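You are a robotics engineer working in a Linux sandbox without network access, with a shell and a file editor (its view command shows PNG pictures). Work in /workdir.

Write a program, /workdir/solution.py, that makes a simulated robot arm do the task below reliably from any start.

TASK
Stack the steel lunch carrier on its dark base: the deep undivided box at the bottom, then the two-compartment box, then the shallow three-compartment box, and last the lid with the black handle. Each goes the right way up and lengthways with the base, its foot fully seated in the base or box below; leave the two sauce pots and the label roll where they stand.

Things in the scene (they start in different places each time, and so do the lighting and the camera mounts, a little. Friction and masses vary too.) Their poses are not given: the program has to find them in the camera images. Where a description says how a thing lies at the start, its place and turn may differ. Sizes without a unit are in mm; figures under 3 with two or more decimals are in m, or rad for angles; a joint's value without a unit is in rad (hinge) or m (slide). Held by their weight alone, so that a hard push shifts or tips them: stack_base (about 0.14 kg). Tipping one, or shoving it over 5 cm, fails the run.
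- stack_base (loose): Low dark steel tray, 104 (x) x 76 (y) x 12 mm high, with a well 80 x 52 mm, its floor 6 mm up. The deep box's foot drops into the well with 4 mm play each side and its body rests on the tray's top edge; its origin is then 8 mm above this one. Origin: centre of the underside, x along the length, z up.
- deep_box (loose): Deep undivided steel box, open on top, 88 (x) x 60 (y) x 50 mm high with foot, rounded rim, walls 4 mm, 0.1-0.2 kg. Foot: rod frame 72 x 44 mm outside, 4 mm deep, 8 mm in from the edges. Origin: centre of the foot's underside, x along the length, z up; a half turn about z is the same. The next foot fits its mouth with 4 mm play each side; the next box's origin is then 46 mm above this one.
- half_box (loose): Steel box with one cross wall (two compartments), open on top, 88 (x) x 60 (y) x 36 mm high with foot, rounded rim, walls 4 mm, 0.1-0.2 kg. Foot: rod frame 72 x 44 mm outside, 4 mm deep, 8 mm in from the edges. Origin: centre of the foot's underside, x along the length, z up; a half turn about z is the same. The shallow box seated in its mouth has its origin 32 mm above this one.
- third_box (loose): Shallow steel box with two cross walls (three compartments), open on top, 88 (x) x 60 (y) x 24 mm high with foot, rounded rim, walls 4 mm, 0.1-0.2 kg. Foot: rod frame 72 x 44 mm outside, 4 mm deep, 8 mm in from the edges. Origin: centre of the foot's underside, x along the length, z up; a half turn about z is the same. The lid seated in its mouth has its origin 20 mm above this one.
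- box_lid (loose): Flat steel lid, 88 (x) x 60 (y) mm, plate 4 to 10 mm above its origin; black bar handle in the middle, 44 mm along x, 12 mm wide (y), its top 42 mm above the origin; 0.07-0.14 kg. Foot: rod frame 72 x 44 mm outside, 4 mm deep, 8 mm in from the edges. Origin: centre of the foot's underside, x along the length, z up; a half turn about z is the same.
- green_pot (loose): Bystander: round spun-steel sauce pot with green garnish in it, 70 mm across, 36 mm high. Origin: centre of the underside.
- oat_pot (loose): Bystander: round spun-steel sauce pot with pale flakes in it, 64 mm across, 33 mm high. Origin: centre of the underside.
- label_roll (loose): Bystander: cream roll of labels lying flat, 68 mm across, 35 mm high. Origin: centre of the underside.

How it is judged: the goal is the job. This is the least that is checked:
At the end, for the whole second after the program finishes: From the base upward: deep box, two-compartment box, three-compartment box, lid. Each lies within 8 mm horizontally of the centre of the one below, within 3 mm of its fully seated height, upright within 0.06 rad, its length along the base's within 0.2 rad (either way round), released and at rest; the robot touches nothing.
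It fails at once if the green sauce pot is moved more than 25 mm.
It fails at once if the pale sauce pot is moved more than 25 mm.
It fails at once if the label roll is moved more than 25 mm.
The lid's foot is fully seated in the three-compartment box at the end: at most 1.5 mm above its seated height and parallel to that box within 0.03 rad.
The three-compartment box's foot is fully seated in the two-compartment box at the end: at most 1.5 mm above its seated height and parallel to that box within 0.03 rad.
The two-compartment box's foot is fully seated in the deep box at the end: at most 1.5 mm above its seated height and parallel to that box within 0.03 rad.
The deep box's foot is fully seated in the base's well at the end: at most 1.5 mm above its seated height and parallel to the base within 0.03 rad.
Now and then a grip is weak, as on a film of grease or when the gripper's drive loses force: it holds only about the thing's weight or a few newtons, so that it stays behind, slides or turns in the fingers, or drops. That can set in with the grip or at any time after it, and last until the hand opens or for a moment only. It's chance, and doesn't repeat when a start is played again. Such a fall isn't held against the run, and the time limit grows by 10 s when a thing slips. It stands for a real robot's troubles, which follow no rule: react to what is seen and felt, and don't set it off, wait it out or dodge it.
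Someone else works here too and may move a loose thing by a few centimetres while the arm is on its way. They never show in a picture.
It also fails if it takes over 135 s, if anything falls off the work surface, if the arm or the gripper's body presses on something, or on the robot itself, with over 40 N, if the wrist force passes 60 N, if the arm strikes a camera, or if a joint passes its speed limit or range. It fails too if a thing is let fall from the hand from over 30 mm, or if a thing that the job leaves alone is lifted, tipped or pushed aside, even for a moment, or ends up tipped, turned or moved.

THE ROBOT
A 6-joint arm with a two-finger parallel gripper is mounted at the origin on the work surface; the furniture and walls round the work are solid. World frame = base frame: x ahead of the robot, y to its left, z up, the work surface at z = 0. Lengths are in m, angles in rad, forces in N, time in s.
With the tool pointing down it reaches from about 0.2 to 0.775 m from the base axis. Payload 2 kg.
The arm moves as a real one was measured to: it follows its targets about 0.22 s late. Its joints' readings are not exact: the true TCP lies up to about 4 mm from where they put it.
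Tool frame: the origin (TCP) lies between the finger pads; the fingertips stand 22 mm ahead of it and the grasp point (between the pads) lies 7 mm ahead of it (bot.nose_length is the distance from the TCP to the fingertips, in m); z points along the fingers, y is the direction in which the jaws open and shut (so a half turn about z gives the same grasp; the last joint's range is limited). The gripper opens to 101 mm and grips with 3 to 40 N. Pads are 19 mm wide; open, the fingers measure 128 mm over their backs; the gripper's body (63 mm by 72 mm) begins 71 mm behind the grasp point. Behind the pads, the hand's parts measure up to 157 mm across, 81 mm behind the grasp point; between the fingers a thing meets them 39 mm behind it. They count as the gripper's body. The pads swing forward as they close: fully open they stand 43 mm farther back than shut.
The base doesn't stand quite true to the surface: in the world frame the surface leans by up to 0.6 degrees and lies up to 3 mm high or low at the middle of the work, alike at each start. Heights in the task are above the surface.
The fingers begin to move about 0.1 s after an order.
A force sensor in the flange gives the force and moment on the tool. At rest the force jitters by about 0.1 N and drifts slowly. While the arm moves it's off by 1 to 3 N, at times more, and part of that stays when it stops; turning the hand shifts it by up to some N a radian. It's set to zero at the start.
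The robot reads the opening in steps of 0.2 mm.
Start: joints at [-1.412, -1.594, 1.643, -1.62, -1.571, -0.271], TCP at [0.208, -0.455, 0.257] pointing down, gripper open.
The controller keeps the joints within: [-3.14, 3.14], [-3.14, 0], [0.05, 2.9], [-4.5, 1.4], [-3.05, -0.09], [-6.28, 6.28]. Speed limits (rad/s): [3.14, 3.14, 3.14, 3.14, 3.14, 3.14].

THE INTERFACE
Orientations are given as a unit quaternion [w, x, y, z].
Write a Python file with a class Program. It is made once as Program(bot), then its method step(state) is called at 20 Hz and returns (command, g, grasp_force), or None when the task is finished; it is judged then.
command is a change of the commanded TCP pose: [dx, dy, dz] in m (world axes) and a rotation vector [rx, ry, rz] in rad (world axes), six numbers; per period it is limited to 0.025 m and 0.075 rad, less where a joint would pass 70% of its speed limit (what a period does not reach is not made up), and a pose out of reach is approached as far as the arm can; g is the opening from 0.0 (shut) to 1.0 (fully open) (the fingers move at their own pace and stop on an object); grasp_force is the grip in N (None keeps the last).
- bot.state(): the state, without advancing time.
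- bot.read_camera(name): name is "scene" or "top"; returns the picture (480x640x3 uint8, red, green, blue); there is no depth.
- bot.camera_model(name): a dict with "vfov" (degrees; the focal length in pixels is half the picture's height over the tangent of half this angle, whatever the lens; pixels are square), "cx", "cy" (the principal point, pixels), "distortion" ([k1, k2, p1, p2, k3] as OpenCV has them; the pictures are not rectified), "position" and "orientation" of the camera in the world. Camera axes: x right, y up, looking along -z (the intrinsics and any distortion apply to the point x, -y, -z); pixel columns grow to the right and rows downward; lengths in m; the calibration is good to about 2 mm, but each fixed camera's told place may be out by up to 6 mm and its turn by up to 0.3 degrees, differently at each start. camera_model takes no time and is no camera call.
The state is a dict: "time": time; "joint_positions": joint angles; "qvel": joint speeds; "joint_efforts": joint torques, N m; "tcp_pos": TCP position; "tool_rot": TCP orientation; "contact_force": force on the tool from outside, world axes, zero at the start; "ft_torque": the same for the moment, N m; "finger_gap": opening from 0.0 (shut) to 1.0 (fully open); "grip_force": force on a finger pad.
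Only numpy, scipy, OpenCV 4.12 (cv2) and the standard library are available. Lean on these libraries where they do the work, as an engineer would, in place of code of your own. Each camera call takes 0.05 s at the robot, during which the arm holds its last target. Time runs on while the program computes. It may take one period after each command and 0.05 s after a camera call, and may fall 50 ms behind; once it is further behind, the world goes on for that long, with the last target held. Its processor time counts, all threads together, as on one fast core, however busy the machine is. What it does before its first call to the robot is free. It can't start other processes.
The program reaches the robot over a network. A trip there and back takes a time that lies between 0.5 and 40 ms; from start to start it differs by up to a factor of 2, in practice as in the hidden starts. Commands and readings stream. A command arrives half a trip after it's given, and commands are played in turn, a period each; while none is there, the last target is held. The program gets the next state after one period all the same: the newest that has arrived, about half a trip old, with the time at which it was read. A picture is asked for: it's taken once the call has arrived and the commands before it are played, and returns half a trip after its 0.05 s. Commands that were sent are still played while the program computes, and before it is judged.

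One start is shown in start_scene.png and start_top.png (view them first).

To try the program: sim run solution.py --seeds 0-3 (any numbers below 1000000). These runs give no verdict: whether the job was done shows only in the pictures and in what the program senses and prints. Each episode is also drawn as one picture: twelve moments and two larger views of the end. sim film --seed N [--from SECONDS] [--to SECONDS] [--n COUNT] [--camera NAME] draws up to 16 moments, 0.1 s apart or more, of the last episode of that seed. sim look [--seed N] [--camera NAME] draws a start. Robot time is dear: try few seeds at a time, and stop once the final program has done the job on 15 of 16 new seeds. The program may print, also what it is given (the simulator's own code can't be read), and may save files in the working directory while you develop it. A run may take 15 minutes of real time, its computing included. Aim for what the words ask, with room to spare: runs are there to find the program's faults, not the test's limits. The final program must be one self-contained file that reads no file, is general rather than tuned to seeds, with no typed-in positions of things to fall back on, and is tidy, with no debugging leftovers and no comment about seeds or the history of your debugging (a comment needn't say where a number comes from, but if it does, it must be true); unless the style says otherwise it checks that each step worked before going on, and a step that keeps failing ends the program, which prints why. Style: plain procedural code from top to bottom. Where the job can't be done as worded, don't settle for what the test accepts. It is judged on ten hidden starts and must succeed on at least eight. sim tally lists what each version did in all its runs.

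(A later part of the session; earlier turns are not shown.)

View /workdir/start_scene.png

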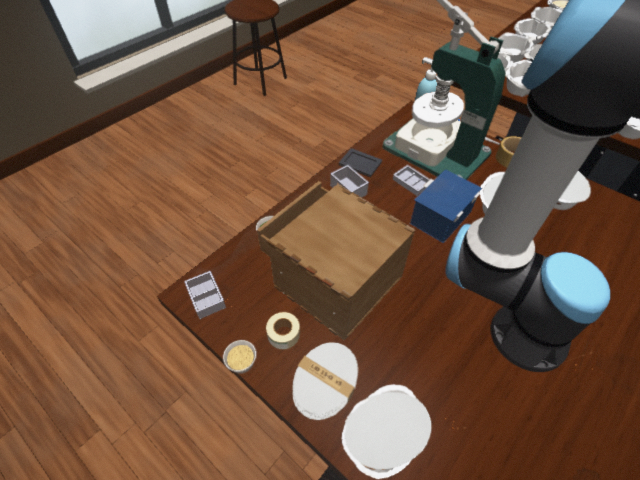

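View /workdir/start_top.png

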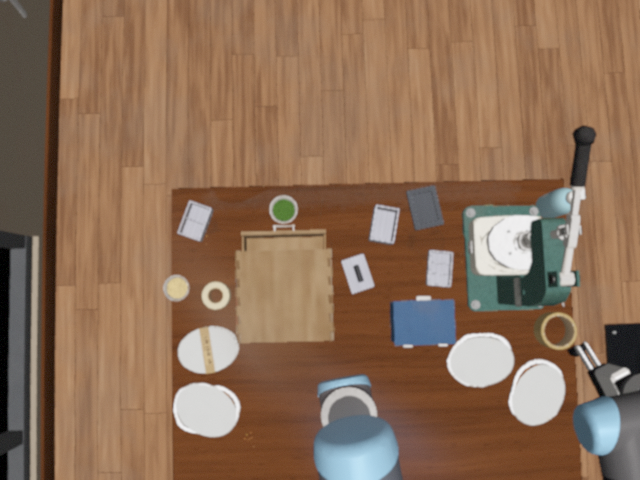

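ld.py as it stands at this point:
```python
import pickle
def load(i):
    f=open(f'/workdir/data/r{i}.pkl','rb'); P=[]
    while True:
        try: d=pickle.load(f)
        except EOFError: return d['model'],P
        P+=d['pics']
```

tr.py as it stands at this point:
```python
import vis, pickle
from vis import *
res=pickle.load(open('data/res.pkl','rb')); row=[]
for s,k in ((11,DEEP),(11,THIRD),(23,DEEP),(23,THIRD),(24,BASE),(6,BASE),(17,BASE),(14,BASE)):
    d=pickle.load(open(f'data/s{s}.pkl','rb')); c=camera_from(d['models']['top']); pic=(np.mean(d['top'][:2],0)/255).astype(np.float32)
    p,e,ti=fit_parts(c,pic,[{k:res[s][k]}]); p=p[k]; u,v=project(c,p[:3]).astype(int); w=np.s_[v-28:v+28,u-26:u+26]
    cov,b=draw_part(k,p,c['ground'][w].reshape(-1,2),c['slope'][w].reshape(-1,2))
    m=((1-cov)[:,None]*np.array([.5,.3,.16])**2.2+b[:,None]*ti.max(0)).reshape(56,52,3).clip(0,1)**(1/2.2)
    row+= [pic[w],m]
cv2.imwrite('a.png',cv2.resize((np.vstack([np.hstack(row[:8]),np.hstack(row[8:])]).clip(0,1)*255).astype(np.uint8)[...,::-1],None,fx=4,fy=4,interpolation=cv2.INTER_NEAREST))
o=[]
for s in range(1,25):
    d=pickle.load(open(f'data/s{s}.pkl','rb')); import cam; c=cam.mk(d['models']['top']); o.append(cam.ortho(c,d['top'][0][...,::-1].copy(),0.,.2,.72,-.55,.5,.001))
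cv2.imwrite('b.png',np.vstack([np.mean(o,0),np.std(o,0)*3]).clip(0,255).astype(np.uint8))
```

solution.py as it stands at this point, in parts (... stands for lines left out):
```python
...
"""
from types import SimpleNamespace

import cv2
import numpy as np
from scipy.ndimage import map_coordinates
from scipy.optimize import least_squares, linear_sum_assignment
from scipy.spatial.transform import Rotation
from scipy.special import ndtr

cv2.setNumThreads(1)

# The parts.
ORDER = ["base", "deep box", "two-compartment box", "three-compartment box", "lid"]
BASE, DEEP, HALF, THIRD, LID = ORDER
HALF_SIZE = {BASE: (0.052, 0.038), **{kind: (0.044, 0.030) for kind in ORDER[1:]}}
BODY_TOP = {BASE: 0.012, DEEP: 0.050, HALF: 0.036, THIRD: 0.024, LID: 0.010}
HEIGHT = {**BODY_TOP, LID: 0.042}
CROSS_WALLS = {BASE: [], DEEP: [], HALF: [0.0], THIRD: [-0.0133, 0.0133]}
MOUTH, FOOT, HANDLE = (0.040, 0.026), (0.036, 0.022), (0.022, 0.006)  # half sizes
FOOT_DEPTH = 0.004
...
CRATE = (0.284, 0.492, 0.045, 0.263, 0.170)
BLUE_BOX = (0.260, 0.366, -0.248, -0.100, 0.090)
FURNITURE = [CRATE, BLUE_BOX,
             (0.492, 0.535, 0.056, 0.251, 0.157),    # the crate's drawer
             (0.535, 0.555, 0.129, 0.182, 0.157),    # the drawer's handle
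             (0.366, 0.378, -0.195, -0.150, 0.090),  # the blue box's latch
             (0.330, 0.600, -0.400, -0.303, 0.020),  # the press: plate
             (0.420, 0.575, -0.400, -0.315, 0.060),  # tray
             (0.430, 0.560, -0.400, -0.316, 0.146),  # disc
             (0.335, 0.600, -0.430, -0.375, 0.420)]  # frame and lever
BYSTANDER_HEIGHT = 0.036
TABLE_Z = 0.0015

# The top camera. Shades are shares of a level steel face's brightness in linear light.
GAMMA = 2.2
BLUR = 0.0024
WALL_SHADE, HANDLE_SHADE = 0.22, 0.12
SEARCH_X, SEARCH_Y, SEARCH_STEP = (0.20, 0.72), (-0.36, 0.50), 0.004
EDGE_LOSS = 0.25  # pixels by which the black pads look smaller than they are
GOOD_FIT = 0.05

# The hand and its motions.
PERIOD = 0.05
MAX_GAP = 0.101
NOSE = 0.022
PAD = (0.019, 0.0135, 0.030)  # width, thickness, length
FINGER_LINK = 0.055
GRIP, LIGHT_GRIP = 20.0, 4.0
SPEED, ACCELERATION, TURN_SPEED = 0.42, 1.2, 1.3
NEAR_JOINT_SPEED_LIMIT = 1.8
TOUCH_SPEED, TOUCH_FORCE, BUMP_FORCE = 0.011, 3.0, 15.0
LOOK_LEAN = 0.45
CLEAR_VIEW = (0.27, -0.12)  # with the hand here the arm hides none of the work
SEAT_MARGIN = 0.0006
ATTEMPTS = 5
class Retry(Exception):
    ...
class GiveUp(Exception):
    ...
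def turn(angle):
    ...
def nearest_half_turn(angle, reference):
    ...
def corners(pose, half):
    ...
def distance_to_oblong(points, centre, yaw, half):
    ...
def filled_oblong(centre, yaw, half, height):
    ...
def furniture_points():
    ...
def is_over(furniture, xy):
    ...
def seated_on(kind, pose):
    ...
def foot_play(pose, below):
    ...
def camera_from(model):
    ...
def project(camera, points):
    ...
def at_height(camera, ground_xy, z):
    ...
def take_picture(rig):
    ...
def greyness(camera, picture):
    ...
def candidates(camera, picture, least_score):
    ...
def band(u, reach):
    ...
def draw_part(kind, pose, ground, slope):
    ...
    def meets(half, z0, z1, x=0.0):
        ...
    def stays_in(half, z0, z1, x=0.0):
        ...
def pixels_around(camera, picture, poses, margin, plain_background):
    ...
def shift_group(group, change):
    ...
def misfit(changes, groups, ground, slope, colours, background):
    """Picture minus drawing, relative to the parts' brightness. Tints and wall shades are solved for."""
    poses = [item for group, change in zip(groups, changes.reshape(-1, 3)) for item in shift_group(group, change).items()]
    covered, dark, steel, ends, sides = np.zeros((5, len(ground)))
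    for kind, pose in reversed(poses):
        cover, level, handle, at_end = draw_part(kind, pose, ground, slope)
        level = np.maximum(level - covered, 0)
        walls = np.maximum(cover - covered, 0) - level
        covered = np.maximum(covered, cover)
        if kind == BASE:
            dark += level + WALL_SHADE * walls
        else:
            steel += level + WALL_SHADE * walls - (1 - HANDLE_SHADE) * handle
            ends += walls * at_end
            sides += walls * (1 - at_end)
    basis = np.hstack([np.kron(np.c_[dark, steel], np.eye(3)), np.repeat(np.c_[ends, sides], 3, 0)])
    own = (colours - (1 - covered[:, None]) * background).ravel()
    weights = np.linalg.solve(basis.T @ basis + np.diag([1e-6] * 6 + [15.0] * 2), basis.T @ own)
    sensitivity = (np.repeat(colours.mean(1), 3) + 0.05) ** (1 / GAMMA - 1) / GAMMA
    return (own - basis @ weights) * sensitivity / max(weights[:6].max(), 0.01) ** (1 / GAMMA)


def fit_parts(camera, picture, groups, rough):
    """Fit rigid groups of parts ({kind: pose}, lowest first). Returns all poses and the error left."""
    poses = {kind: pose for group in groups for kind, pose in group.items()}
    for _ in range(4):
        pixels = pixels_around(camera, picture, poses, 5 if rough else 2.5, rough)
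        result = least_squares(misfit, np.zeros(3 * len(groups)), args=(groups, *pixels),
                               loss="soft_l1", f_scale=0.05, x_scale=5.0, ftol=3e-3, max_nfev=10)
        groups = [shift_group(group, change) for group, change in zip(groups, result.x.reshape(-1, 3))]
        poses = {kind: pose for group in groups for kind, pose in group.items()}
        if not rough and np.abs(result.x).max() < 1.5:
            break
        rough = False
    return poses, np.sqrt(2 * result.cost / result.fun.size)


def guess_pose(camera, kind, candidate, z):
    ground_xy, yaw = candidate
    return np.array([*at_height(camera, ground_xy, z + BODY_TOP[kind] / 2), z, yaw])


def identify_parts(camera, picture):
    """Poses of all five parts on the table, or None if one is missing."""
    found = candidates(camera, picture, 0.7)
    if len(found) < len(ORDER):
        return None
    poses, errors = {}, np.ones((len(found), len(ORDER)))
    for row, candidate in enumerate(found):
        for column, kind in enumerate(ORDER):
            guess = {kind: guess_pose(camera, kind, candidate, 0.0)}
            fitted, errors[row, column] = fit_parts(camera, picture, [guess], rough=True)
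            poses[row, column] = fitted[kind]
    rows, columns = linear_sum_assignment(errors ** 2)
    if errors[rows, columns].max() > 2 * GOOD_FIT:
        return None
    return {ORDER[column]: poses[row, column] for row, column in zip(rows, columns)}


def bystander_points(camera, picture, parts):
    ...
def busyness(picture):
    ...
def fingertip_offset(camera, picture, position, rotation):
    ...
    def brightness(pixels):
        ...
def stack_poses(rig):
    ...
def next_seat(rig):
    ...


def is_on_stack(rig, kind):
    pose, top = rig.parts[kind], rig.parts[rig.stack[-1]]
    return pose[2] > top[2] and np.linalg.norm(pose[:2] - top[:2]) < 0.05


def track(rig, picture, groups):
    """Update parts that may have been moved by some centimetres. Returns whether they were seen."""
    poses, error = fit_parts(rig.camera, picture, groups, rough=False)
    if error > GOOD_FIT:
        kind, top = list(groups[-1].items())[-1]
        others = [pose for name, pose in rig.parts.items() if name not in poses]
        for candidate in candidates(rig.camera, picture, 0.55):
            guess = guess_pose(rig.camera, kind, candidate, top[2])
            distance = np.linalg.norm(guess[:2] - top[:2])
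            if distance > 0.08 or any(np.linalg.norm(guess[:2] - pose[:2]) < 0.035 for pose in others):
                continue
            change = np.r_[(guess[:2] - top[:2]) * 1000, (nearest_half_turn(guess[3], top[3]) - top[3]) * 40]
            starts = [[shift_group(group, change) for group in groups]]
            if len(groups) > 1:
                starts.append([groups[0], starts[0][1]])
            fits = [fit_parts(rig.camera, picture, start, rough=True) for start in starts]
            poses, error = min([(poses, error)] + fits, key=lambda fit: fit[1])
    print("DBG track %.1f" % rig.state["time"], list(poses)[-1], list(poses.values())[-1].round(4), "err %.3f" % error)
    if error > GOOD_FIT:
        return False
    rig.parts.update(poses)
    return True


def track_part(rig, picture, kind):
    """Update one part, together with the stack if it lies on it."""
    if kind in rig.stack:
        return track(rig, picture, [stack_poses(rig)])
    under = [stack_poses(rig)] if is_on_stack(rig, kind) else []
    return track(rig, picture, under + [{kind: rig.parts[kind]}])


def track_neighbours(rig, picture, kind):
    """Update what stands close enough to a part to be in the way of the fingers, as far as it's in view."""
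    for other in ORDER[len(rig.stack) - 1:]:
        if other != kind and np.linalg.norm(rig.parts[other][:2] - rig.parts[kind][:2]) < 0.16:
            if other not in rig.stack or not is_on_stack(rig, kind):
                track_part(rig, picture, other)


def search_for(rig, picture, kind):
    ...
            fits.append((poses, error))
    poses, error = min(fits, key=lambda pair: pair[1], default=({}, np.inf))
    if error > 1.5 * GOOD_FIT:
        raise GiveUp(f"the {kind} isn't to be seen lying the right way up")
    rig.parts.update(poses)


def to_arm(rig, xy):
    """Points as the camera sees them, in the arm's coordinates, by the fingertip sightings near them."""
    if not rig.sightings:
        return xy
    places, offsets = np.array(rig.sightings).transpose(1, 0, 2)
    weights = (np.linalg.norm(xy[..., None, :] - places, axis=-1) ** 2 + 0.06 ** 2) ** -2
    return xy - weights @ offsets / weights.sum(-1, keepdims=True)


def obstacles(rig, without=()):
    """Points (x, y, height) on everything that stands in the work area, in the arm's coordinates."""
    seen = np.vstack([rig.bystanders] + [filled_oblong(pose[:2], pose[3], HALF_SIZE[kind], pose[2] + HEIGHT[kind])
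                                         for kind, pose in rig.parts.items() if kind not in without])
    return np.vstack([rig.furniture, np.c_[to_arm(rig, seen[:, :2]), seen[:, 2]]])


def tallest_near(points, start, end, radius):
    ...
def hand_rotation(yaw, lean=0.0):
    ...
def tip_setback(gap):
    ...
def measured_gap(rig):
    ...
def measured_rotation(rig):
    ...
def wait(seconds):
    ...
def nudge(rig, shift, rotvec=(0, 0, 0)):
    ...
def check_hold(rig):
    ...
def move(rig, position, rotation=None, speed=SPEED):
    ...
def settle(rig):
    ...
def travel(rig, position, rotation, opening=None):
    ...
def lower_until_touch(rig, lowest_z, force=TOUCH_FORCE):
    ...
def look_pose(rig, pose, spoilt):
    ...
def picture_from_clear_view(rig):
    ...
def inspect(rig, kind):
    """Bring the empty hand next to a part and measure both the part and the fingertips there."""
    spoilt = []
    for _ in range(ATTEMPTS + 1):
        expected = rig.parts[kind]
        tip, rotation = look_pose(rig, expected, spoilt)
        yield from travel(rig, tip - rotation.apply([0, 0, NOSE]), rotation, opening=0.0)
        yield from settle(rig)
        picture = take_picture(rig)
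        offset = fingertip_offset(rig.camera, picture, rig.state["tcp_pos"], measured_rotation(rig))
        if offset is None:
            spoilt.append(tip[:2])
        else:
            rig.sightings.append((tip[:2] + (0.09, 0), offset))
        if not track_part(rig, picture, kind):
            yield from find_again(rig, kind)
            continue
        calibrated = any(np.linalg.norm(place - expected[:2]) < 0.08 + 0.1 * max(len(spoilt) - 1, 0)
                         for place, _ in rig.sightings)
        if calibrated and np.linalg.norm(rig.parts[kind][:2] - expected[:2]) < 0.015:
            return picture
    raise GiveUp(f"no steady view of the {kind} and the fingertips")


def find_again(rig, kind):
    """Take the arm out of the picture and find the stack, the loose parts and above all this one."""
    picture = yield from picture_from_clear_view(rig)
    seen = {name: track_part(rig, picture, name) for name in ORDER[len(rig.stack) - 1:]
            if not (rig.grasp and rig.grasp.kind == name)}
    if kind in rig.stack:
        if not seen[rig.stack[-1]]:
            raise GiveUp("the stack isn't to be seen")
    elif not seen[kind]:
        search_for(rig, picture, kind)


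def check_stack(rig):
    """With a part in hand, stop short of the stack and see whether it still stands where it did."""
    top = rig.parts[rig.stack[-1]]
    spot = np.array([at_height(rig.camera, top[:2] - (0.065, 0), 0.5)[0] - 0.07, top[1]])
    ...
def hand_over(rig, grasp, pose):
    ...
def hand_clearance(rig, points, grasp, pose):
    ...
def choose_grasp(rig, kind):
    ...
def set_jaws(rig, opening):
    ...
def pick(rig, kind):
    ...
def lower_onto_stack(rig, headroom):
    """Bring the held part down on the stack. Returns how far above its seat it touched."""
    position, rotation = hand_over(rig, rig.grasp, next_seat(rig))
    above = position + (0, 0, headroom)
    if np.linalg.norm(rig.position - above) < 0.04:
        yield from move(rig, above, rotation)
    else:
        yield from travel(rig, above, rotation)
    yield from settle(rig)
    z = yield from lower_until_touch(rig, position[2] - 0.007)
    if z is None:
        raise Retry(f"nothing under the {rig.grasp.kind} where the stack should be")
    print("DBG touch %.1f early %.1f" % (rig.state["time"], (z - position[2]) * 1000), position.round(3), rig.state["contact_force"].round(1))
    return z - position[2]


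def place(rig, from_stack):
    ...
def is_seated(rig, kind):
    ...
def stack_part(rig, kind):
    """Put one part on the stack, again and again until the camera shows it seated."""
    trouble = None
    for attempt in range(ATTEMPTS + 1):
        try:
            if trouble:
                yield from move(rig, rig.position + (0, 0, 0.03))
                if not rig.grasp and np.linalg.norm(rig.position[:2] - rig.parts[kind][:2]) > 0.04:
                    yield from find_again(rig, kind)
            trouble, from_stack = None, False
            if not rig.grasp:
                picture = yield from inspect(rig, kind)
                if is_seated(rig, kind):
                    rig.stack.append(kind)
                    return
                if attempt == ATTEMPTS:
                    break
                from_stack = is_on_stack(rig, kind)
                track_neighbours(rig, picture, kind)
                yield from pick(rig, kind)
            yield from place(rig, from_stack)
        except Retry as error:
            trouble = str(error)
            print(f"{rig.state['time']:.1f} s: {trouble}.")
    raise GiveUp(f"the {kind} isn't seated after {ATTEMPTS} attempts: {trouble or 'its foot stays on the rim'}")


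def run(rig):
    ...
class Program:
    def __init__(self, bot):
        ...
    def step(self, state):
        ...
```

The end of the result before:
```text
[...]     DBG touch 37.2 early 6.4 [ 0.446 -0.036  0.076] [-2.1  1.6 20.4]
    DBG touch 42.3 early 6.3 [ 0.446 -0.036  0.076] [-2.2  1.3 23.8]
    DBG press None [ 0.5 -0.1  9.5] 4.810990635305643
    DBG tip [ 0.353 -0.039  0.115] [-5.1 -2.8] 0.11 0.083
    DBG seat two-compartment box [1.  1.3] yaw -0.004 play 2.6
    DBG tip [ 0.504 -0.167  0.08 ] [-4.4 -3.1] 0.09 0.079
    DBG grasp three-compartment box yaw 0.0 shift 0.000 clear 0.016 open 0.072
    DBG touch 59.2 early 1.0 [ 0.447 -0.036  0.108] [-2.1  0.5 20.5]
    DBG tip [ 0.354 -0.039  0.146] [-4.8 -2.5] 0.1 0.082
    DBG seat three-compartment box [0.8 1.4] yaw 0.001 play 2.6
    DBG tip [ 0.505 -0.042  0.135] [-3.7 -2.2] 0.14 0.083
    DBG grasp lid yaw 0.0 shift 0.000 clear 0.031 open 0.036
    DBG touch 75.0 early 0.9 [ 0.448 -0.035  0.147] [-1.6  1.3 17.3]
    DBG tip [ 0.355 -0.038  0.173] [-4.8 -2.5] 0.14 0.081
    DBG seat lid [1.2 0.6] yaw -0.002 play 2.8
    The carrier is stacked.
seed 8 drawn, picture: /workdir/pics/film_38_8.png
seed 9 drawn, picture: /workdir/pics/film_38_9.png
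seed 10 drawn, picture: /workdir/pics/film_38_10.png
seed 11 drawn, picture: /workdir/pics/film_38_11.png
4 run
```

```bash
cd /workdir; cat > inject.py <<'E'

_done=set(); _check=check_stack; _lower=lower_onto_stack
def _drop(rig,xy,z,yaw):
    yield from travel(rig,np.array([*xy,z+rig.grasp.tcp_height+.02]),hand_rotation(yaw)); yield from settle(rig)
    o=rig.opening; rig.opening=rig.grasp.opening; yield from wait(.6); yield from nudge(rig,[0,0,.02]); yield from nudge(rig,[0,0,.02]); yield from wait(.4); rig.opening=o; yield from wait(.5); print('DBG INJECT drop'); check_hold(rig)
def check_stack(rig):
    k=rig.grasp.kind
    if k not in _done and k in PLAN and PLAN[k][0]!='aim':
        _done.add(k); w=PLAN[k]
        if w[0]=='at': yield from _drop(rig,*w[1:])
        if w[0]=='stack':
            p=next_seat(rig); yield from _drop(rig,to_arm(rig,p[:2])+w[1],p[2]+.004,p[3]+w[2])
    yield from _check(rig)
_ho=hand_over
def hand_over(rig,g,pose):
    p,r=_ho(rig,g,pose)
    if rig.grasp and g.kind not in _done and PLAN.get(g.kind,[0])[0]=='aim': p=p+PLAN[g.kind][1]; rig.aimed=g.kind
    if not rig.grasp and getattr(rig,'aimed',0): _done.add(rig.aimed)
    return p,r
E
(cat solution.py hooks.py inject.py; echo "PLAN={DEEP:('at',(.40,.13),.17,.5),THIRD:('aim',(0,.008,0)),LID:('stack',(.012,-.008),.25)}") > devA.py
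(cat solution.py hooks.py inject.py; echo "PLAN={DEEP:('aim',(.009,0,0)),HALF:('at',(.315,-.17),.09,1.3),THIRD:('stack',(-.015,.01),-.3)}") > devB.py
sim run devA.py --seeds 12 > l3.txt & sim run devB.py --seeds 17 > l4.txt; wait; cat l3.txt l4.txt | grep -v 'DBG tip\|DBG grip' | cut -c1-170
```

```text
seed 12: ran (51.22 s, 2.73 s of it while the program computed)
  peaks (forces smoothed over 0.04 s; joint_speed as a share of its limit): {'wrist_N': 4.29, 'joint_speed': 0.46}
  printed:
    DBG id 413995
    DBG track 5.7 base [ 0.5898 -0.0802  0.     -0.3233] err 0.018
    DBG track 6.9 deep box [ 0.5954 -0.2036  0.     -0.2533] err 0.019
    DBG track 6.9 base [ 0.5897 -0.0802  0.     -0.3236] err 0.018
    DBG track 6.9 two-compartment box [ 0.4459 -0.2154  0.      0.1033] err 0.059
    DBG grasp deep box yaw 0.0 shift 0.000 clear 0.041 open 0.072
    DBG INJECT drop
    16.6 s: the deep box slipped out of the fingers.
    DBG track 18.5 base [ 0.5897 -0.0802  0.     -0.3232] err 0.018
    DBG track 18.5 deep box [ 0.5952 -0.2036  0.     -0.2605] err 0.045
    DBG track 18.5 two-compartment box [ 0.4454 -0.2148  0.      0.1106] err 0.023
    DBG track 18.5 three-compartment box [ 0.4279 -0.0491  0.     -0.1005] err 0.019
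    DBG track 18.5 lid [ 0.5599  0.4026  0.     -0.2088] err 0.025
    DBG track 21.0 deep box [ 0.5902 -0.1999  0.     -0.791 ] err 0.041
    DBG track 21.0 base [ 0.5898 -0.0802  0.     -0.3236] err 0.018
    DBG track 21.0 two-compartment box [ 0.4459 -0.2154  0.      0.1039] err 0.060
    DBG grasp deep box yaw 0.0 shift 0.000 clear 0.050 open 0.072
    25.9 s: no firm grip on the deep box.
    DBG track 28.2 deep box [ 0.589  -0.2004  0.     -0.902 ] err 0.041
    DBG track 28.2 base [ 0.5898 -0.0802  0.     -0.323 ] err 0.018
    DBG track 28.2 two-compartment box [ 0.4456 -0.2151  0.      0.1023] err 0.048
    DBG grasp deep box yaw 0.0 shift 0.000 clear 0.053 open 0.072
    33.1 s: no firm grip on the deep box.
    DBG track 35.4 deep box [ 0.5889 -0.2004  0.     -0.9117] err 0.040
    DBG track 35.4 base [ 0.5897 -0.0802  0.     -0.323 ] err 0.019
    DBG track 35.4 two-compartment box [ 0.4456 -0.2152  0.      0.1007] err 0.047
    DBG grasp deep box yaw 0.0 shift 0.000 clear 0.053 open 0.072
    40.3 s: no firm grip on the deep box.
    DBG track 42.6 deep box [ 0.5887 -0.2004  0.     -0.9208] err 0.040
    DBG track 42.6 base [ 0.5897 -0.0802  0.     -0.3231] err 0.018
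    DBG track 42.6 two-compartment box [ 0.4456 -0.2152  0.      0.1003] err 0.046
    DBG grasp deep box yaw 0.0 shift 0.000 clear 0.053 open 0.072
    47.5 s: no firm grip on the deep box.
    DBG track 49.8 deep box [ 0.5886 -0.2005  0.     -0.9299] err 0.040
    Stopped: the deep box isn't seated after 5 attempts: its foot stays on the rim.
seed 12 drawn, picture: /workdir/pics/film_39_12.png
1 run
seed 17: ran (83.54 s, 2.71 s of it while the program computed)
  peaks (forces smoothed over 0.04 s; joint_speed as a share of its limit): {'wrist_N': 13.72, 'joint_speed': 0.45}
  printed:
    DBG id 429246
    DBG track 5.7 base [ 0.6041 -0.0658  0.     -0.1379] err 0.028
    DBG track 9.7 deep box [0.5832 0.3569 0.     0.1335] err 0.023
    DBG grasp deep box yaw 0.0 shift 0.000 clear 0.046 open 0.072
    14.7 s: the deep box slipped out of the fingers.
    DBG track 16.4 deep box [0.5834 0.3557 0.     0.1273] err 0.022
    DBG grasp deep box yaw 0.0 shift 0.000 clear 0.046 open 0.072
    DBG track 23.4 base [ 0.6041 -0.0658  0.     -0.139 ] err 0.028
    DBG touch 28.4 early 5.9 [ 0.606 -0.067  0.042] [-4.   0.7 15.5]
    DBG track 30.5 base [ 0.6041 -0.0658  0.     -0.1388] err 0.028
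    DBG touch 34.1 early 6.0 [ 0.606 -0.067  0.042] [-2.9  0.4 12.6]
    DBG press None [-1.4 -0.  10.7] 4.642688278108835
    DBG track 37.5 deep box [ 0.6033 -0.0653  0.008  -0.1405] err 0.021
    DBG seat deep box [-1.1  0.3] yaw -0.004 play 2.8
    DBG track 39.7 two-compartment box [ 0.4507 -0.2213  0.      0.127 ] err 0.021
    DBG track 39.7 lid [ 0.5833 -0.1935  0.     -0.3865] err 0.022
    DBG grasp two-compartment box yaw 0.0 shift 0.000 clear 0.023 open 0.072
    DBG INJECT drop
    49.4 s: the two-compartment box slipped out of the fingers.
    DBG track 51.6 deep box [ 0.6033 -0.0653  0.008  -0.1403] err 0.020
    DBG track 51.6 two-compartment box [ 0.4483 -0.2216  0.      0.1507] err 0.037
    DBG track 51.6 three-compartment box [ 0.4371 -0.0616  0.     -0.5577] err 0.014
    DBG track 51.6 lid [ 0.5833 -0.1935  0.     -0.3864] err 0.023
    DBG track 53.4 two-compartment box [ 0.4478 -0.2217  0.      0.1519] err 0.037
    DBG track 53.4 lid [ 0.5833 -0.1935  0.     -0.3867] err 0.023
    DBG grasp two-compartment box yaw 0.0 shift 0.000 clear 0.023 open 0.072
    58.2 s: no firm grip on the two-compartment box.
    DBG track 60.6 two-compartment box [ 0.4473 -0.2217  0.      0.1536] err 0.037
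    DBG track 60.6 lid [ 0.5833 -0.1935  0.     -0.3865] err 0.023
    DBG grasp two-compartment box yaw 0.0 shift 0.000 clear 0.023 open 0.072
    65.4 s: no firm grip on the two-compartment box.
    DBG track 67.8 two-compartment box [ 0.4468 -0.2218  0.      0.1558] err 0.037
    DBG track 67.8 lid [ 0.5833 -0.1935  0.     -0.386 ] err 0.023
    DBG grasp two-compartment box yaw 0.0 shift 0.000 clear 0.023 open 0.072
    72.5 s: no firm grip on the two-compartment box.
    DBG track 74.9 two-compartment box [ 0.4464 -0.2219  0.      0.1571] err 0.037
    DBG track 74.9 lid [ 0.5833 -0.1935  0.     -0.3862] err 0.023
    DBG grasp two-compartment box yaw 0.0 shift 0.000 clear 0.023 open 0.072
    79.7 s: no firm grip on the two-compartment box.
    DBG track 82.1 two-compartment box [ 0.446  -0.2219  0.      0.1568] err 0.037
    Stopped: the two-compartment box isn't seated after 5 attempts: its foot stays on the rim.
seed 17 drawn, picture: /workdir/pics/film_40_17.png
1 run
```

```bash
cd /workdir; cat > ed.py <<'E'
s=open('/workdir/solution.py').read()
def rep(a,b,n=1):
    global s
    assert s.count(a)==n,(a,s.count(a)); s=s.replace(a,b)
def cut(a,b,new):
    global s
    i=s.index(a); j=s.index(b,i); s=s[:i]+new+s[j:]
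def save(): open('/workdir/solution.py','w').write(s)
E
python3 - <<'E'
from ed import *
rep('''"""Picture minus drawing, relative to the parts' brightness. Tints and wall shades are solved for."""''','''"""Picture minus drawing, relative to the parts' brightness, and the best tints of base and steel."""''')
rep("    return (own - basis @ weights) * sensitivity / max(weights[:6].max(), 0.01) ** (1 / GAMMA)","    tints = weights[:6].reshape(2, 3)\n    return (own - basis @ weights) * sensitivity / max(tints.max(), 0.01) ** (1 / GAMMA), tints")
cut("def fit_parts","def guess_pose",'''def fit_parts(camera, picture, groups, rough):
    """Fit rigid groups of parts ({kind: pose}, lowest first).

    Returns all the poses and the error left, which is 1 if what's there hasn't the colour of the top part."""
    poses = {kind: pose for group in groups for kind, pose in group.items()}
    for _ in range(4):
        pixels = pixels_around(camera, picture, poses, 5 if rough else 2.5, rough)
        unchanged = np.zeros(3 * len(groups))
        result = least_squares(lambda changes: misfit(changes, groups, *pixels)[0], unchanged,
                               loss="soft_l1", f_scale=0.05, x_scale=5.0, ftol=3e-3, max_nfev=10)
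        groups = [shift_group(group, change) for group, change in zip(groups, result.x.reshape(-1, 3))]
        poses = {kind: pose for group in groups for kind, pose in group.items()}
        if not rough and np.abs(result.x).max() < 1.5:
            break
        rough = False
    dark, steel = misfit(unchanged, groups, *pixels)[1]
    tint, (least, most) = (dark, BASE_BRIGHTNESS) if list(poses) == [BASE] else (steel, STEEL_BRIGHTNESS)
    if not (least < tint.mean() < most and tint.min() > 0.55 * tint.max()):
        return poses, 1.0
    return poses, np.sqrt(2 * result.cost / result.fun.size)


''')
rep("EDGE_LOSS =","BASE_BRIGHTNESS, STEEL_BRIGHTNESS = (0.04, 0.36), (0.28, 1.2)  # in linear light, white being 1\nEDGE_LOSS =")
rep('''            trouble, from_stack = None, False
''','''            from_stack = False
''')
rep('''    trouble = None
    for attempt''','''    trouble = None
    for attempt''')
rep('''            yield from place(rig, from_stack)
        except''','''            yield from place(rig, from_stack)
            trouble = None
        except''')
save()
E
(cat solution.py hooks.py inject.py; echo "PLAN={DEEP:('at',(.40,.13),.17,.5),THIRD:('aim',(0,.008,0)),LID:('stack',(.012,-.008),.25)}") > devA.py
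(cat solution.py hooks.py inject.py; echo "PLAN={DEEP:('aim',(.009,0,0)),HALF:('at',(.315,-.17),.09,1.3),THIRD:('stack',(-.015,.01),-.3)}") > devB.py
sim run devA.py --seeds 12 > l3.txt; sim run devB.py --seeds 17 > l4.txt; cat l3.txt l4.txt | grep -v 'DBG tip\|DBG grip' | cut -c1-170
```

```text
seed 12: ran (120.34 s, 8.06 s of it while the program computed)
  peaks (forces smoothed over 0.04 s; joint_speed as a share of its limit): {'wrist_N': 14.54, 'joint_speed': 0.62}
  printed:
    DBG id 413995
    DBG track 5.9 base [ 0.5898 -0.0802  0.     -0.3232] err 0.018
    DBG track 7.2 deep box [ 0.5954 -0.2036  0.     -0.2531] err 0.019
    DBG track 7.2 base [ 0.5898 -0.0802  0.     -0.3232] err 0.018
    DBG track 7.2 two-compartment box [ 0.4459 -0.2154  0.      0.1032] err 0.059
    DBG grasp deep box yaw 0.0 shift 0.000 clear 0.041 open 0.072
    DBG INJECT drop
    17.0 s: the deep box slipped out of the fingers.
    DBG track 18.9 base [ 0.5897 -0.0802  0.     -0.3233] err 0.018
    DBG track 18.9 deep box [ 0.5952 -0.2035  0.     -0.2595] err 1.000
    DBG track 18.9 two-compartment box [ 0.4454 -0.2148  0.      0.1105] err 0.023
    DBG track 18.9 three-compartment box [ 0.4279 -0.0491  0.     -0.1   ] err 0.019
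    DBG track 18.9 lid [ 0.5599  0.4026  0.     -0.2087] err 0.025
    DBG search [ 0.444 -0.205  0.032  0.108] err 0.045 1
    DBG search [ 0.556  0.393  0.006 -0.213] err 0.077 1
    DBG search [ 0.428 -0.045  0.02  -0.1  ] err 0.041 1
    DBG search [ 0.585 -0.073  0.008 -0.298] err 1.000 1
    DBG search [0.404 0.133 0.17  0.497] err 0.020 0
    DBG search [ 0.263  0.329  0.    -0.29 ] err 0.061 0
    DBG search [0.252 0.392 0.    0.577] err 0.075 0
    DBG search [ 0.205 -0.161  0.     0.005] err 1.000 0
    DBG search [ 0.536 -0.368  0.    -1.54 ] err 0.048 0
    DBG search [ 0.458  0.335  0.    -1.763] err 0.127 0
    DBG track 22.6 deep box [0.4042 0.1332 0.17   0.497 ] err 0.020
    DBG grasp deep box yaw 0.0 shift 0.000 clear inf open 0.072
    28.0 s: the deep box slipped out of the fingers.
    DBG track 30.1 deep box [0.4056 0.131  0.17   0.4882] err 0.020
    DBG grasp deep box yaw 0.0 shift 0.000 clear inf open 0.072
    DBG track 36.6 base [ 0.5897 -0.0802  0.     -0.3235] err 0.018
    DBG touch 42.1 early 1.5 [ 0.587 -0.083  0.042] [-3.2  1.  15.9]
    DBG track 44.5 deep box [ 0.5881 -0.0794  0.008  -0.3342] err 0.017
    DBG seat deep box [-2.3  0.4] yaw -0.010 play 1.4
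    DBG track 46.8 two-compartment box [ 0.4454 -0.2148  0.      0.1107] err 0.023
    DBG grasp two-compartment box yaw 0.0 shift 0.000 clear 0.030 open 0.072
    DBG track 53.5 deep box [ 0.5881 -0.0794  0.008  -0.3344] err 0.016
    DBG touch 58.3 early -0.6 [ 0.586 -0.082  0.076] [-3.4  0.9 16.7]
    DBG track 60.8 two-compartment box [ 0.5857 -0.0785  0.054  -0.3364] err 0.016
    DBG seat two-compartment box [-2.3  0.4] yaw 0.001 play 1.6
    DBG track 64.2 three-compartment box [ 0.4279 -0.0492  0.     -0.1004] err 0.019
    DBG grasp three-compartment box yaw 0.0 shift 0.000 clear 0.026 open 0.072
    DBG track 71.3 two-compartment box [ 0.5857 -0.0785  0.054  -0.3365] err 0.016
    DBG touch 75.5 early 2.8 [ 0.583 -0.073  0.108] [-0.2 -0.9 -0.3]
    DBG press None [-0.7 -0.6 -1.1] 7.106979028321803
    DBG track 78.5 three-compartment box [ 0.5843 -0.0705  0.086  -0.3392] err 0.020
    DBG seat three-compartment box [-2.8  4.7] yaw -0.004 play -0.8
    DBG grasp three-compartment box yaw 0.0 shift 0.000 clear inf open 0.072
    DBG touch 85.2 early 0.3 [ 0.583 -0.079  0.108] [-3.2  0.1 15.9]
    DBG track 87.6 three-compartment box [ 0.5856 -0.0755  0.086  -0.3338] err 0.016
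    DBG seat three-compartment box [-1.1  2.5] yaw -0.000 play 1.5
    DBG track 91.8 lid [ 0.5599  0.4025  0.     -0.2087] err 0.025
    DBG grasp lid yaw 0.0 shift 0.000 clear 0.059 open 0.036
    DBG INJECT drop
    102.0 s: the lid slipped out of the fingers.
    DBG track 104.0 three-compartment box [ 0.5854 -0.0768  0.086  -0.3357] err 0.073
    DBG track 104.0 lid [ 0.5657  0.4007  0.     -0.2312] err 1.000
    DBG search [0.262 0.328 0.    0.085] err 0.081 0
    DBG search [ 0.596 -0.083  0.106 -0.062] err 0.032 1
    DBG search [0.249 0.4   0.    0.224] err 0.087 0
    DBG search [ 0.582 -0.075  0.106  1.686] err 0.104 1
    DBG search [ 0.207 -0.195  0.    -0.409] err 1.000 0
    DBG search [ 0.539 -0.366  0.    -1.503] err 0.071 0
    DBG search [ 0.459  0.327  0.    -1.553] err 0.128 0
    DBG track 108.6 lid [ 0.5959 -0.0831  0.106  -0.061 ] err 0.032
    DBG seat lid [11.6 -3. ] yaw 0.279 play -12.2
    DBG grasp lid yaw 0.0 shift 0.000 clear inf open 0.036
    DBG touch 116.2 early -3.1 [ 0.584 -0.079  0.147] [-0.3 -0.1  2.4]
    DBG track 118.7 lid [ 0.5849 -0.0765  0.106  -0.3462] err 0.020
    DBG seat lid [ 0.  -1.3] yaw -0.006 play 2.5
    The carrier is stacked.
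seed 12 drawn, picture: /workdir/pics/film_41_12.png
1 run
seed 17: ran (139.39 s, 9.42 s of it while the program computed)
  peaks (forces smoothed over 0.04 s; joint_speed as a share of its limit): {'wrist_N': 10.84, 'joint_speed': 0.65}
  printed:
    DBG id 429246
    DBG track 5.4 base [ 0.6041 -0.0658  0.     -0.1383] err 0.028
    DBG track 9.4 deep box [0.5832 0.3569 0.     0.133 ] err 0.023
    DBG grasp deep box yaw 0.0 shift 0.000 clear 0.046 open 0.072
    DBG track 16.4 base [ 0.6041 -0.0658  0.     -0.1385] err 0.028
    DBG touch 21.5 early 4.1 [ 0.615 -0.067  0.042] [-3.  -0.5 12. ]
    DBG track 23.7 base [ 0.6041 -0.0658  0.     -0.1389] err 0.028
    DBG touch 27.3 early 4.2 [ 0.615 -0.067  0.042] [-3.2 -0.3 10.2]
    DBG press None [-3.2  0.4 10.4] 4.717528152395971
    DBG track 30.6 deep box [ 0.6131 -0.0658  0.008  -0.1477] err 0.021
    DBG seat deep box [9.3 1. ] yaw -0.016 play -5.7
    DBG track 30.6 lid [ 0.5833 -0.1935  0.     -0.3865] err 0.023
    DBG grasp deep box yaw 0.0 shift 0.000 clear 0.046 open 0.072
    38.3 s: nothing under the deep box where the stack should be.
    39.0 s: the deep box slipped out of the fingers.
    DBG track 40.9 deep box [ 0.6058 -0.0652  0.008  -0.1337] err 0.020
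    DBG seat deep box [2.1 0.7] yaw 0.000 play 1.9
    DBG track 43.2 two-compartment box [ 0.4507 -0.2213  0.      0.1273] err 0.021
    DBG track 43.2 lid [ 0.5833 -0.1935  0.     -0.3868] err 0.023
    DBG grasp two-compartment box yaw 0.0 shift 0.000 clear 0.023 open 0.072
    DBG INJECT drop
    52.8 s: the two-compartment box slipped out of the fingers.
    DBG track 55.0 deep box [ 0.6058 -0.0652  0.008  -0.1342] err 0.020
    DBG track 55.0 two-compartment box [ 0.4497 -0.2214  0.      0.136 ] err 1.000
    DBG track 55.0 three-compartment box [ 0.4371 -0.0616  0.     -0.5584] err 0.014
    DBG track 55.0 lid [ 0.5833 -0.1935  0.     -0.3861] err 0.023
    DBG search [ 0.581 -0.189  0.006 -0.388] err 0.060 1
    DBG search [ 0.437 -0.058  0.02  -0.559] err 0.032 1
    DBG search [ 0.6   -0.06   0.054 -0.132] err 0.039 1
    DBG search [ 0.31  -0.175  0.09   1.297] err 0.019 0
    DBG search [0.257 0.326 0.    0.104] err 0.063 0
    DBG search [ 0.224 -0.156  0.     0.19 ] err 1.000 0
    DBG search [0.245 0.394 0.    0.446] err 0.071 0
    DBG search [ 0.533 -0.37   0.    -1.537] err 0.046 0
    DBG search [ 0.409  0.342  0.    -1.409] err 0.123 0
    DBG search [ 0.372 -0.334  0.    -0.026] err 1.000 0
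    DBG resync [-0.00137178 -0.00186922 -0.00234357]
    DBG track 59.1 two-compartment box [ 0.3099 -0.1745  0.09    1.2971] err 0.019
    DBG grasp two-compartment box yaw 0.0 shift 0.000 clear inf open 0.072
    DBG track 67.1 deep box [ 0.6058 -0.0652  0.008  -0.1335] err 0.020
    DBG touch 71.7 early 1.9 [ 0.608 -0.067  0.076] [-2.2  0.4 10.8]
    DBG track 74.1 two-compartment box [ 0.6038 -0.0645  0.054  -0.1376] err 0.021
    DBG seat two-compartment box [-2.4  0.9] yaw -0.002 play 1.5
    DBG track 76.5 three-compartment box [ 0.4371 -0.0616  0.     -0.5576] err 0.014
    DBG grasp three-compartment box yaw 0.0 shift 0.000 clear 0.027 open 0.072
    DBG INJECT drop
    85.7 s: the three-compartment box slipped out of the fingers.
    DBG track 87.7 two-compartment box [ 0.5912 -0.0619  0.054  -0.3634] err 0.043
    DBG track 87.7 three-compartment box [ 0.4371 -0.0615  0.     -0.5644] err 1.000
    DBG track 87.7 lid [ 0.5833 -0.1935  0.     -0.3865] err 0.023
    DBG search [ 0.582 -0.191  0.006 -0.385] err 0.044 1
    DBG search [ 0.599 -0.062  0.086 -0.155] err 0.048 1
    DBG search [0.257 0.325 0.    0.103] err 0.057 0
    DBG search [ 0.212 -0.155  0.     0.331] err 1.000 0
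    DBG search [0.243 0.397 0.    0.3  ] err 0.065 0
    DBG search [ 0.204 -0.212  0.    -0.109] err 1.000 0
    DBG search [ 0.588 -0.058  0.086 -0.386] err 0.034 1
    DBG search [ 0.534 -0.37   0.    -1.531] err 0.047 0
    DBG search [ 0.409  0.342  0.    -1.5  ] err 0.131 0
    DBG search [ 0.371 -0.336  0.    -0.022] err 1.000 0
    DBG track 93.0 three-compartment box [ 0.5882 -0.058   0.086  -0.3884] err 0.034
    DBG seat three-compartment box [-4.9 -0.3] yaw -0.127 play -3.4
    DBG track 93.0 lid [ 0.5833 -0.1935  0.     -0.3865] err 0.023
    DBG grasp three-compartment box yaw 0.0 shift 0.000 clear inf open 0.072
    DBG touch 99.8 early -0.1 [ 0.595 -0.06   0.108] [-2.7 -0.8 10.5]
    DBG track 102.1 three-compartment box [ 0.5928 -0.0593  0.086  -0.2414] err 0.033
    DBG seat three-compartment box [-3.6 -0.9] yaw 0.008 play 0.3
    DBG track 102.1 lid [ 0.5833 -0.1935  0.     -0.3865] err 0.023
    DBG grasp three-compartment box yaw 0.0 shift 0.000 clear inf open 0.072
    DBG touch 108.7 early 0.4 [ 0.599 -0.061  0.108] [-3.5 -1.5 10.2]
    DBG track 111.1 three-compartment box [ 0.5967 -0.0595  0.086  -0.2628] err 0.023
    DBG seat three-compartment box [-6.4  3.4] yaw -0.123 play -4.9
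    DBG track 111.1 lid [ 0.5833 -0.1935  0.     -0.3864] err 0.023
    DBG grasp three-compartment box yaw 0.0 shift 0.000 clear inf open 0.072
    DBG touch 118.7 early -0.0 [ 0.605 -0.065  0.108] [-2.1 -0.4  6.7]
    DBG track 121.0 three-compartment box [ 0.6014 -0.0631  0.086  -0.1464] err 0.020
    DBG seat three-compartment box [-2.5  1.2] yaw -0.007 play 1.4
    DBG track 123.2 lid [ 0.5833 -0.1935  0.     -0.3862] err 0.023
    DBG track 123.2 three-compartment box [ 0.6014 -0.0631  0.086  -0.147 ] err 0.020
    DBG grasp lid yaw 0.0 shift 0.000 clear 0.050 open 0.036
    DBG track 130.8 three-compartment box [ 0.6014 -0.0631  0.086  -0.1473] err 0.020
    DBG touch 135.4 early -0.4 [ 0.604 -0.065  0.147] [-3.2  0.8 12.5]
    DBG track 137.8 lid [ 0.6016 -0.0628  0.106  -0.1493] err 0.022
    DBG seat lid [0.1 0.5] yaw -0.001 play 3.5
    The carrier is stacked.
seed 17 drawn, picture: /workdir/pics/film_42_17.png
1 run
```

```bash
cd /workdir; python3 - <<'E'
from ed import *
cut("    for _ in range(4):\n        pixels","    tint, (least",'''    for stage in range(5):
        first = stage == 0
        pixels = pixels_around(camera, picture, poses, 5 if rough and first else 2.5, rough and first)
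        held_still = np.zeros(3 * (len(groups) - 1) if first else 0)  # the top group finds its place first
        result = least_squares(lambda changes: misfit(np.r_[held_still, changes], groups, *pixels)[0],
                               np.zeros(3 * len(groups) - held_still.size),
                               loss="soft_l1", f_scale=0.05, x_scale=5.0, ftol=2e-3, max_nfev=10)
        groups = [shift_group(group, change) for group, change in zip(groups, np.r_[held_still, result.x].reshape(-1, 3))]
        poses = {kind: pose for group in groups for kind, pose in group.items()}
        if np.abs(result.x).max() < 1.5 and not (first and (rough or held_still.size)):
            break
    dark, steel = misfit(np.zeros(3 * len(groups)), groups, *pixels)[1]
''')
rep("GOOD_FIT = 0.05","GOOD_FIT, FAIR_FIT = 0.038, 0.065")
rep("max() > 2 * GOOD_FIT","max() > FAIR_FIT")
cut("def track(","def to_arm",'''def candidates_for(rig, picture, known):
    """Candidates that are neither bystanders nor one of the known parts."""
    found = []
    for xy, yaw in candidates(rig.camera, picture, 0.45):
        middle = at_height(rig.camera, xy, BYSTANDER_HEIGHT / 2)
        is_bystander = np.sum(np.linalg.norm(rig.bystanders[:, :2] - middle, axis=1) < 0.02) > 30
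        if not is_bystander and all(np.linalg.norm(rig.parts[kind][:2] - middle) > 0.035 for kind in known):
            found.append((xy, yaw))
    return found


def track(rig, picture, kind, tolerance=FAIR_FIT):
    """Update a part, and the stack if it's in or on it, after a shift of some centimetres at most.

    Returns whether it was seen."""
    groups = [stack_poses(rig)] if kind in rig.stack or is_on_stack(rig, kind) else []
    if kind not in rig.stack:
        groups.append({kind: rig.parts[kind]})
    fits = [fit_parts(rig.camera, picture, groups, rough=False)]
    if fits[0][1] > GOOD_FIT:
        pose = rig.parts[kind]
        for candidate in candidates_for(rig, picture, [other for other in ORDER if other not in fits[0][0]]):
            guess = guess_pose(rig.camera, kind, candidate, pose[2])
            if np.linalg.norm(guess[:2] - pose[:2]) < 0.08:
                change = np.r_[(guess[:2] - pose[:2]) * 1000, (nearest_half_turn(guess[3], pose[3]) - pose[3]) * 40]
                moved = [shift_group(group, change) for group in groups]
                fits.append(fit_parts(rig.camera, picture, moved, rough=True))
                if len(groups) > 1:
                    fits.append(fit_parts(rig.camera, picture, [groups[0], moved[1]], rough=True))
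    poses, error = min(fits, key=lambda fit: fit[1])
    print("DBG track %.1f" % rig.state["time"], kind, poses[kind].round(4), "err %.3f" % error)
    if error < tolerance:
        rig.parts.update(poses)
    return error < tolerance


def track_neighbours(rig, picture, kind):
    """Update what stands close enough to a part to be in the way of the fingers, as far as it's in view."""
    others = ORDER[len(rig.stack) + 1:] + ([] if is_on_stack(rig, kind) else rig.stack[-1:])
    for other in others:
        if np.linalg.norm(rig.parts[other][:2] - rig.parts[kind][:2]) < 0.16:
            track(rig, picture, other, GOOD_FIT)


def search_for(rig, picture, kind):
    """Look everywhere for a lost part: on the table, the furniture, the stack and the other parts."""
    others = ORDER[len(rig.stack) + 1:]
    in_plain_view = [other for other in others if track(rig, picture, other, GOOD_FIT)]
    piles = [stack_poses(rig)] + [{other: rig.parts[other]} for other in others if other not in in_plain_view]
    fits = []
    for candidate in candidates_for(rig, picture, in_plain_view):
        z = max([box[4] for box in (CRATE, BLUE_BOX) if is_over(box, at_height(rig.camera, candidate[0], box[4]))],
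                default=0.0)
        under = []
        for pile in piles:
            name, top = list(pile.items())[-1]
            if np.linalg.norm(guess_pose(rig.camera, name, candidate, top[2])[:2] - top[:2]) < 0.04:
                under, z = [pile], seated_on(name, top)[2]
        poses, error = fit_parts(rig.camera, picture, under + [{kind: guess_pose(rig.camera, kind, candidate, z)}], True)
        print("DBG search", poses[kind].round(3), "err %.3f" % error, len(under))
        if not under or error < 0.9 * fit_parts(rig.camera, picture, under, rough=False)[1]:
            fits.append((poses, error))
    poses, error = min(fits, key=lambda fit: fit[1], default=({}, np.inf))
    if error > FAIR_FIT:
        raise GiveUp(f"the {kind} isn't to be seen lying the right way up")
    rig.parts.update(poses)


''')
cut("def to_arm","def obstacles",'''def offset_covariance(a, b):
    """How alike the camera's offsets are at two sets of places: a shift, a slope and a little waviness."""
    squared = cdist(a, b, "sqeuclidean")
    return 0.01 ** 2 + 0.008 ** 2 * a @ b.T + 0.0007 ** 2 * np.exp(-squared / (2 * 0.2 ** 2))


def to_arm(rig, xy):
    """Points as the camera sees them, in the arm's coordinates, by regression on the fingertip sightings."""
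    if not rig.sightings:
        return xy
    places, offsets = np.array(rig.sightings).transpose(1, 0, 2)
    weights = np.linalg.solve(offset_covariance(places, places) + 0.0005 ** 2 * np.eye(len(places)), offsets)
    return xy - (offset_covariance(np.atleast_2d(xy), places) @ weights).reshape(xy.shape)


''')
rep("from scipy.spatial.transform","from scipy.spatial.distance import cdist\nfrom scipy.spatial.transform")
rep("rig.sightings.append((tip[:2] + (0.09, 0), offset))","rig.sightings.append((tip[:2], offset))")
rep("""calibrated = any(np.linalg.norm(place - expected[:2]) < 0.08 + 0.1 * max(len(spoilt) - 1, 0)
                         for place, _ in rig.sightings)""","""calibrated = any(np.linalg.norm(place - tip[:2]) < 0.06 + 0.1 * len(spoilt) for place, _ in rig.sightings)""")
cut("def find_again","def check_stack",'''def find_again(rig, kind):
    """Take the arm out of the picture and find a lost part, or the stack if kind is its top."""
    picture = yield from picture_from_clear_view(rig)
    if kind in rig.stack:
        if not track(rig, picture, kind):
            raise GiveUp("the stack isn't to be seen")
    elif not track(rig, picture, kind, GOOD_FIT):
        search_for(rig, picture, kind)


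''')
import ed; ed.s=ed.s.replace("track_part(","track(")
rep('''    z = yield from lower_until_touch(rig, position[2] - 0.007)
    if z is None:
        raise Retry(f"nothing under the {rig.grasp.kind} where the stack should be")
''','''    z = yield from lower_until_touch(rig, position[2] - 0.005)
    if z is None:  # in a weak grip the part slides up the fingers without being felt
        z = rig.state["tcp_pos"][2]
''')
save()
E
cat > t3.py <<'E'
from ld import *; from solution import *; import time
for i,t in ((429246,87.7),(429246,55.0),(413995,104.0),(413995,18.9)):
    m,P=load(i); c=camera_from(m); p0=P[0][0].astype(np.float32)/255
    pic,st,parts,stack,op=min(P,key=lambda p:abs(p[1]['time']-t))
    rig=SimpleNamespace(camera=c,parts=dict(parts),stack=stack,state=st,bystanders=bystander_points(c,p0,P[2][2]))
    k=ORDER[len(stack)]; t0=time.process_time(); search_for(rig,pic.astype(np.float32)/255,k); print('=>',k,rig.parts[k].round(4),'lower',parts[stack[-1]].round(4),rig.parts[stack[-1]].round(4),time.process_time()-t0)
import pickle
for s in range(1,25):
    d=pickle.load(open(f'data/s{s}.pkl','rb')); c=camera_from(d['models']['top']); pic=(np.mean(d['top'][:2],0)/255).astype(np.float32)
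    t=time.process_time(); P=identify_parts(c,pic); res=pickle.load(open('data/res.pkl','rb'))
    print(s,'%.1f'%(time.process_time()-t),[int(np.linalg.norm(P[k][:2]-res[s][k][:2])*1000) for k in ORDER],[int(fit_parts(c,pic,[{k:P[k]}],False)[1]*1000) for k in ORDER],end=' | ' if s%2 else '\n')
E
OMP_NUM_THREADS=1 OPENBLAS_NUM_THREADS=1 python3 t3.py
```

```text
DBG track 87.7 lid [ 0.5833 -0.1935  0.     -0.3865] err 0.023
DBG search [ 0.588 -0.058  0.086 -0.389] err 0.023 1
DBG search [ 0.212 -0.156  0.     0.348] err 1.000 0
DBG search [ 0.204 -0.212  0.    -0.109] err 1.000 0
DBG search [ 0.581 -0.058  0.086 -1.424] err 0.087 1
DBG search [ 0.409  0.345  0.    -1.404] err 0.129 0
=> three-compartment box [ 0.5882 -0.058   0.086  -0.3887] lower [ 0.6038 -0.0645  0.054  -0.1376] [ 0.6031 -0.0641  0.054  -0.1365] 3.4842408010000003
DBG track 55.0 three-compartment box [ 0.4371 -0.0616  0.     -0.5584] err 0.014
DBG track 55.0 lid [ 0.5833 -0.1935  0.     -0.3861] err 0.023
DBG search [ 0.6   -0.06   0.054 -0.133] err 0.039 1
DBG search [ 0.31  -0.175  0.09   1.297] err 0.019 0
DBG search [ 0.225 -0.156  0.     0.207] err 1.000 0
DBG search [ 0.409  0.343  0.    -1.397] err 0.123 0
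=> two-compartment box [ 0.3099 -0.1745  0.09    1.2975] lower [ 0.6058 -0.0652  0.008  -0.1337] [ 0.6058 -0.0652  0.008  -0.1337] 1.2309879200000005
DBG search [ 0.596 -0.083  0.106 -0.061] err 0.032 1
DBG search [ 0.596 -0.083  0.106  3.08 ] err 0.032 1
DBG search [ 0.214 -0.198  0.    -0.358] err 1.000 0
DBG search [ 0.459  0.327  0.    -1.547] err 0.128 0
=> lid [ 0.5959 -0.0831  0.106  -0.0611] lower [ 0.5856 -0.0755  0.086  -0.3338] [ 0.586  -0.0764  0.086  -0.3401] 5.0604117209999995
DBG track 18.9 two-compartment box [ 0.4454 -0.2148  0.      0.1105] err 0.023
DBG track 18.9 three-compartment box [ 0.4279 -0.0491  0.     -0.1   ] err 0.019
DBG track 18.9 lid [ 0.5599  0.4026  0.     -0.2087] err 0.025
DBG search [ 0.585 -0.073  0.008 -0.29 ] err 1.000 1
DBG search [0.404 0.133 0.17  0.497] err 0.020 0
DBG search [ 0.205 -0.16   0.     0.002] err 1.000 0
DBG search [ 0.458  0.335  0.    -1.783] err 0.127 0
=> deep box [0.4042 0.1332 0.17   0.4965] lower [ 0.5898 -0.0802  0.     -0.3232] [ 0.5898 -0.0802  0.     -0.3232] 0.7276055340000003
1 3.7 [0, 0, 0, 0, 0] [23, 17, 20, 14, 27] | 2 5.2 [0, 0, 0, 0, 0] [18, 16, 13, 18, 19]
3 3.4 [0, 0, 0, 0, 0] [18, 11, 14, 14, 20] | 4 3.9 [0, 0, 0, 0, 0] [15, 20, 25, 25, 26]
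5 3.6 [0, 0, 0, 0, 0] [20, 19, 17, 18, 23] | 6 3.9 [0, 0, 0, 0, 0] [28, 17, 19, 15, 19]
7 3.9 [0, 0, 0, 0, 0] [15, 20, 18, 25, 17] | 8 2.4 [0, 0, 0, 0, 0] [16, 19, 19, 18, 18]
9 4.4 [0, 0, 0, 0, 0] [15, 20, 19, 20, 24] | 10 3.7 [0, 0, 0, 0, 0] [16, 14, 16, 17, 15]
11 3.7 [0, 0, 0, 0, 0] [19, 17, 17, 18, 27] | 12 3.9 [0, 0, 0, 0, 0] [16, 18, 23, 18, 24]
13 3.2 [0, 0, 0, 0, 0] [15, 18, 21, 17, 21] | 14 3.6 [0, 0, 0, 0, 0] [24, 19, 16, 18, 21]
15 3.5 [0, 0, 0, 0, 0] [14, 25, 19, 17, 21] | 16 3.2 [0, 0, 0, 0, 0] [18, 19, 22, 17, 19]
17 4.0 [1, 0, 0, 0, 0] [27, 22, 20, 13, 22] | 18 4.3 [0, 0, 0, 0, 0] [23, 17, 16, 16, 24]
19 2.7 [0, 0, 0, 0, 0] [16, 23, 22, 17, 17] | 20 4.3 [0, 0, 0, 0, 0] [22, 18, 17, 20, 29]
21 3.8 [0, 0, 0, 0, 0] [15, 17, 22, 22, 21] | 22 3.4 [0, 0, 0, 0, 0] [19, 25, 19, 21, 19]
23 4.6 [0, 0, 0, 0, 0] [24, 16, 21, 19, 25] | 24 3.5 [14, 0, 0, 0, 0] [22, 19, 27, 25, 24]
```

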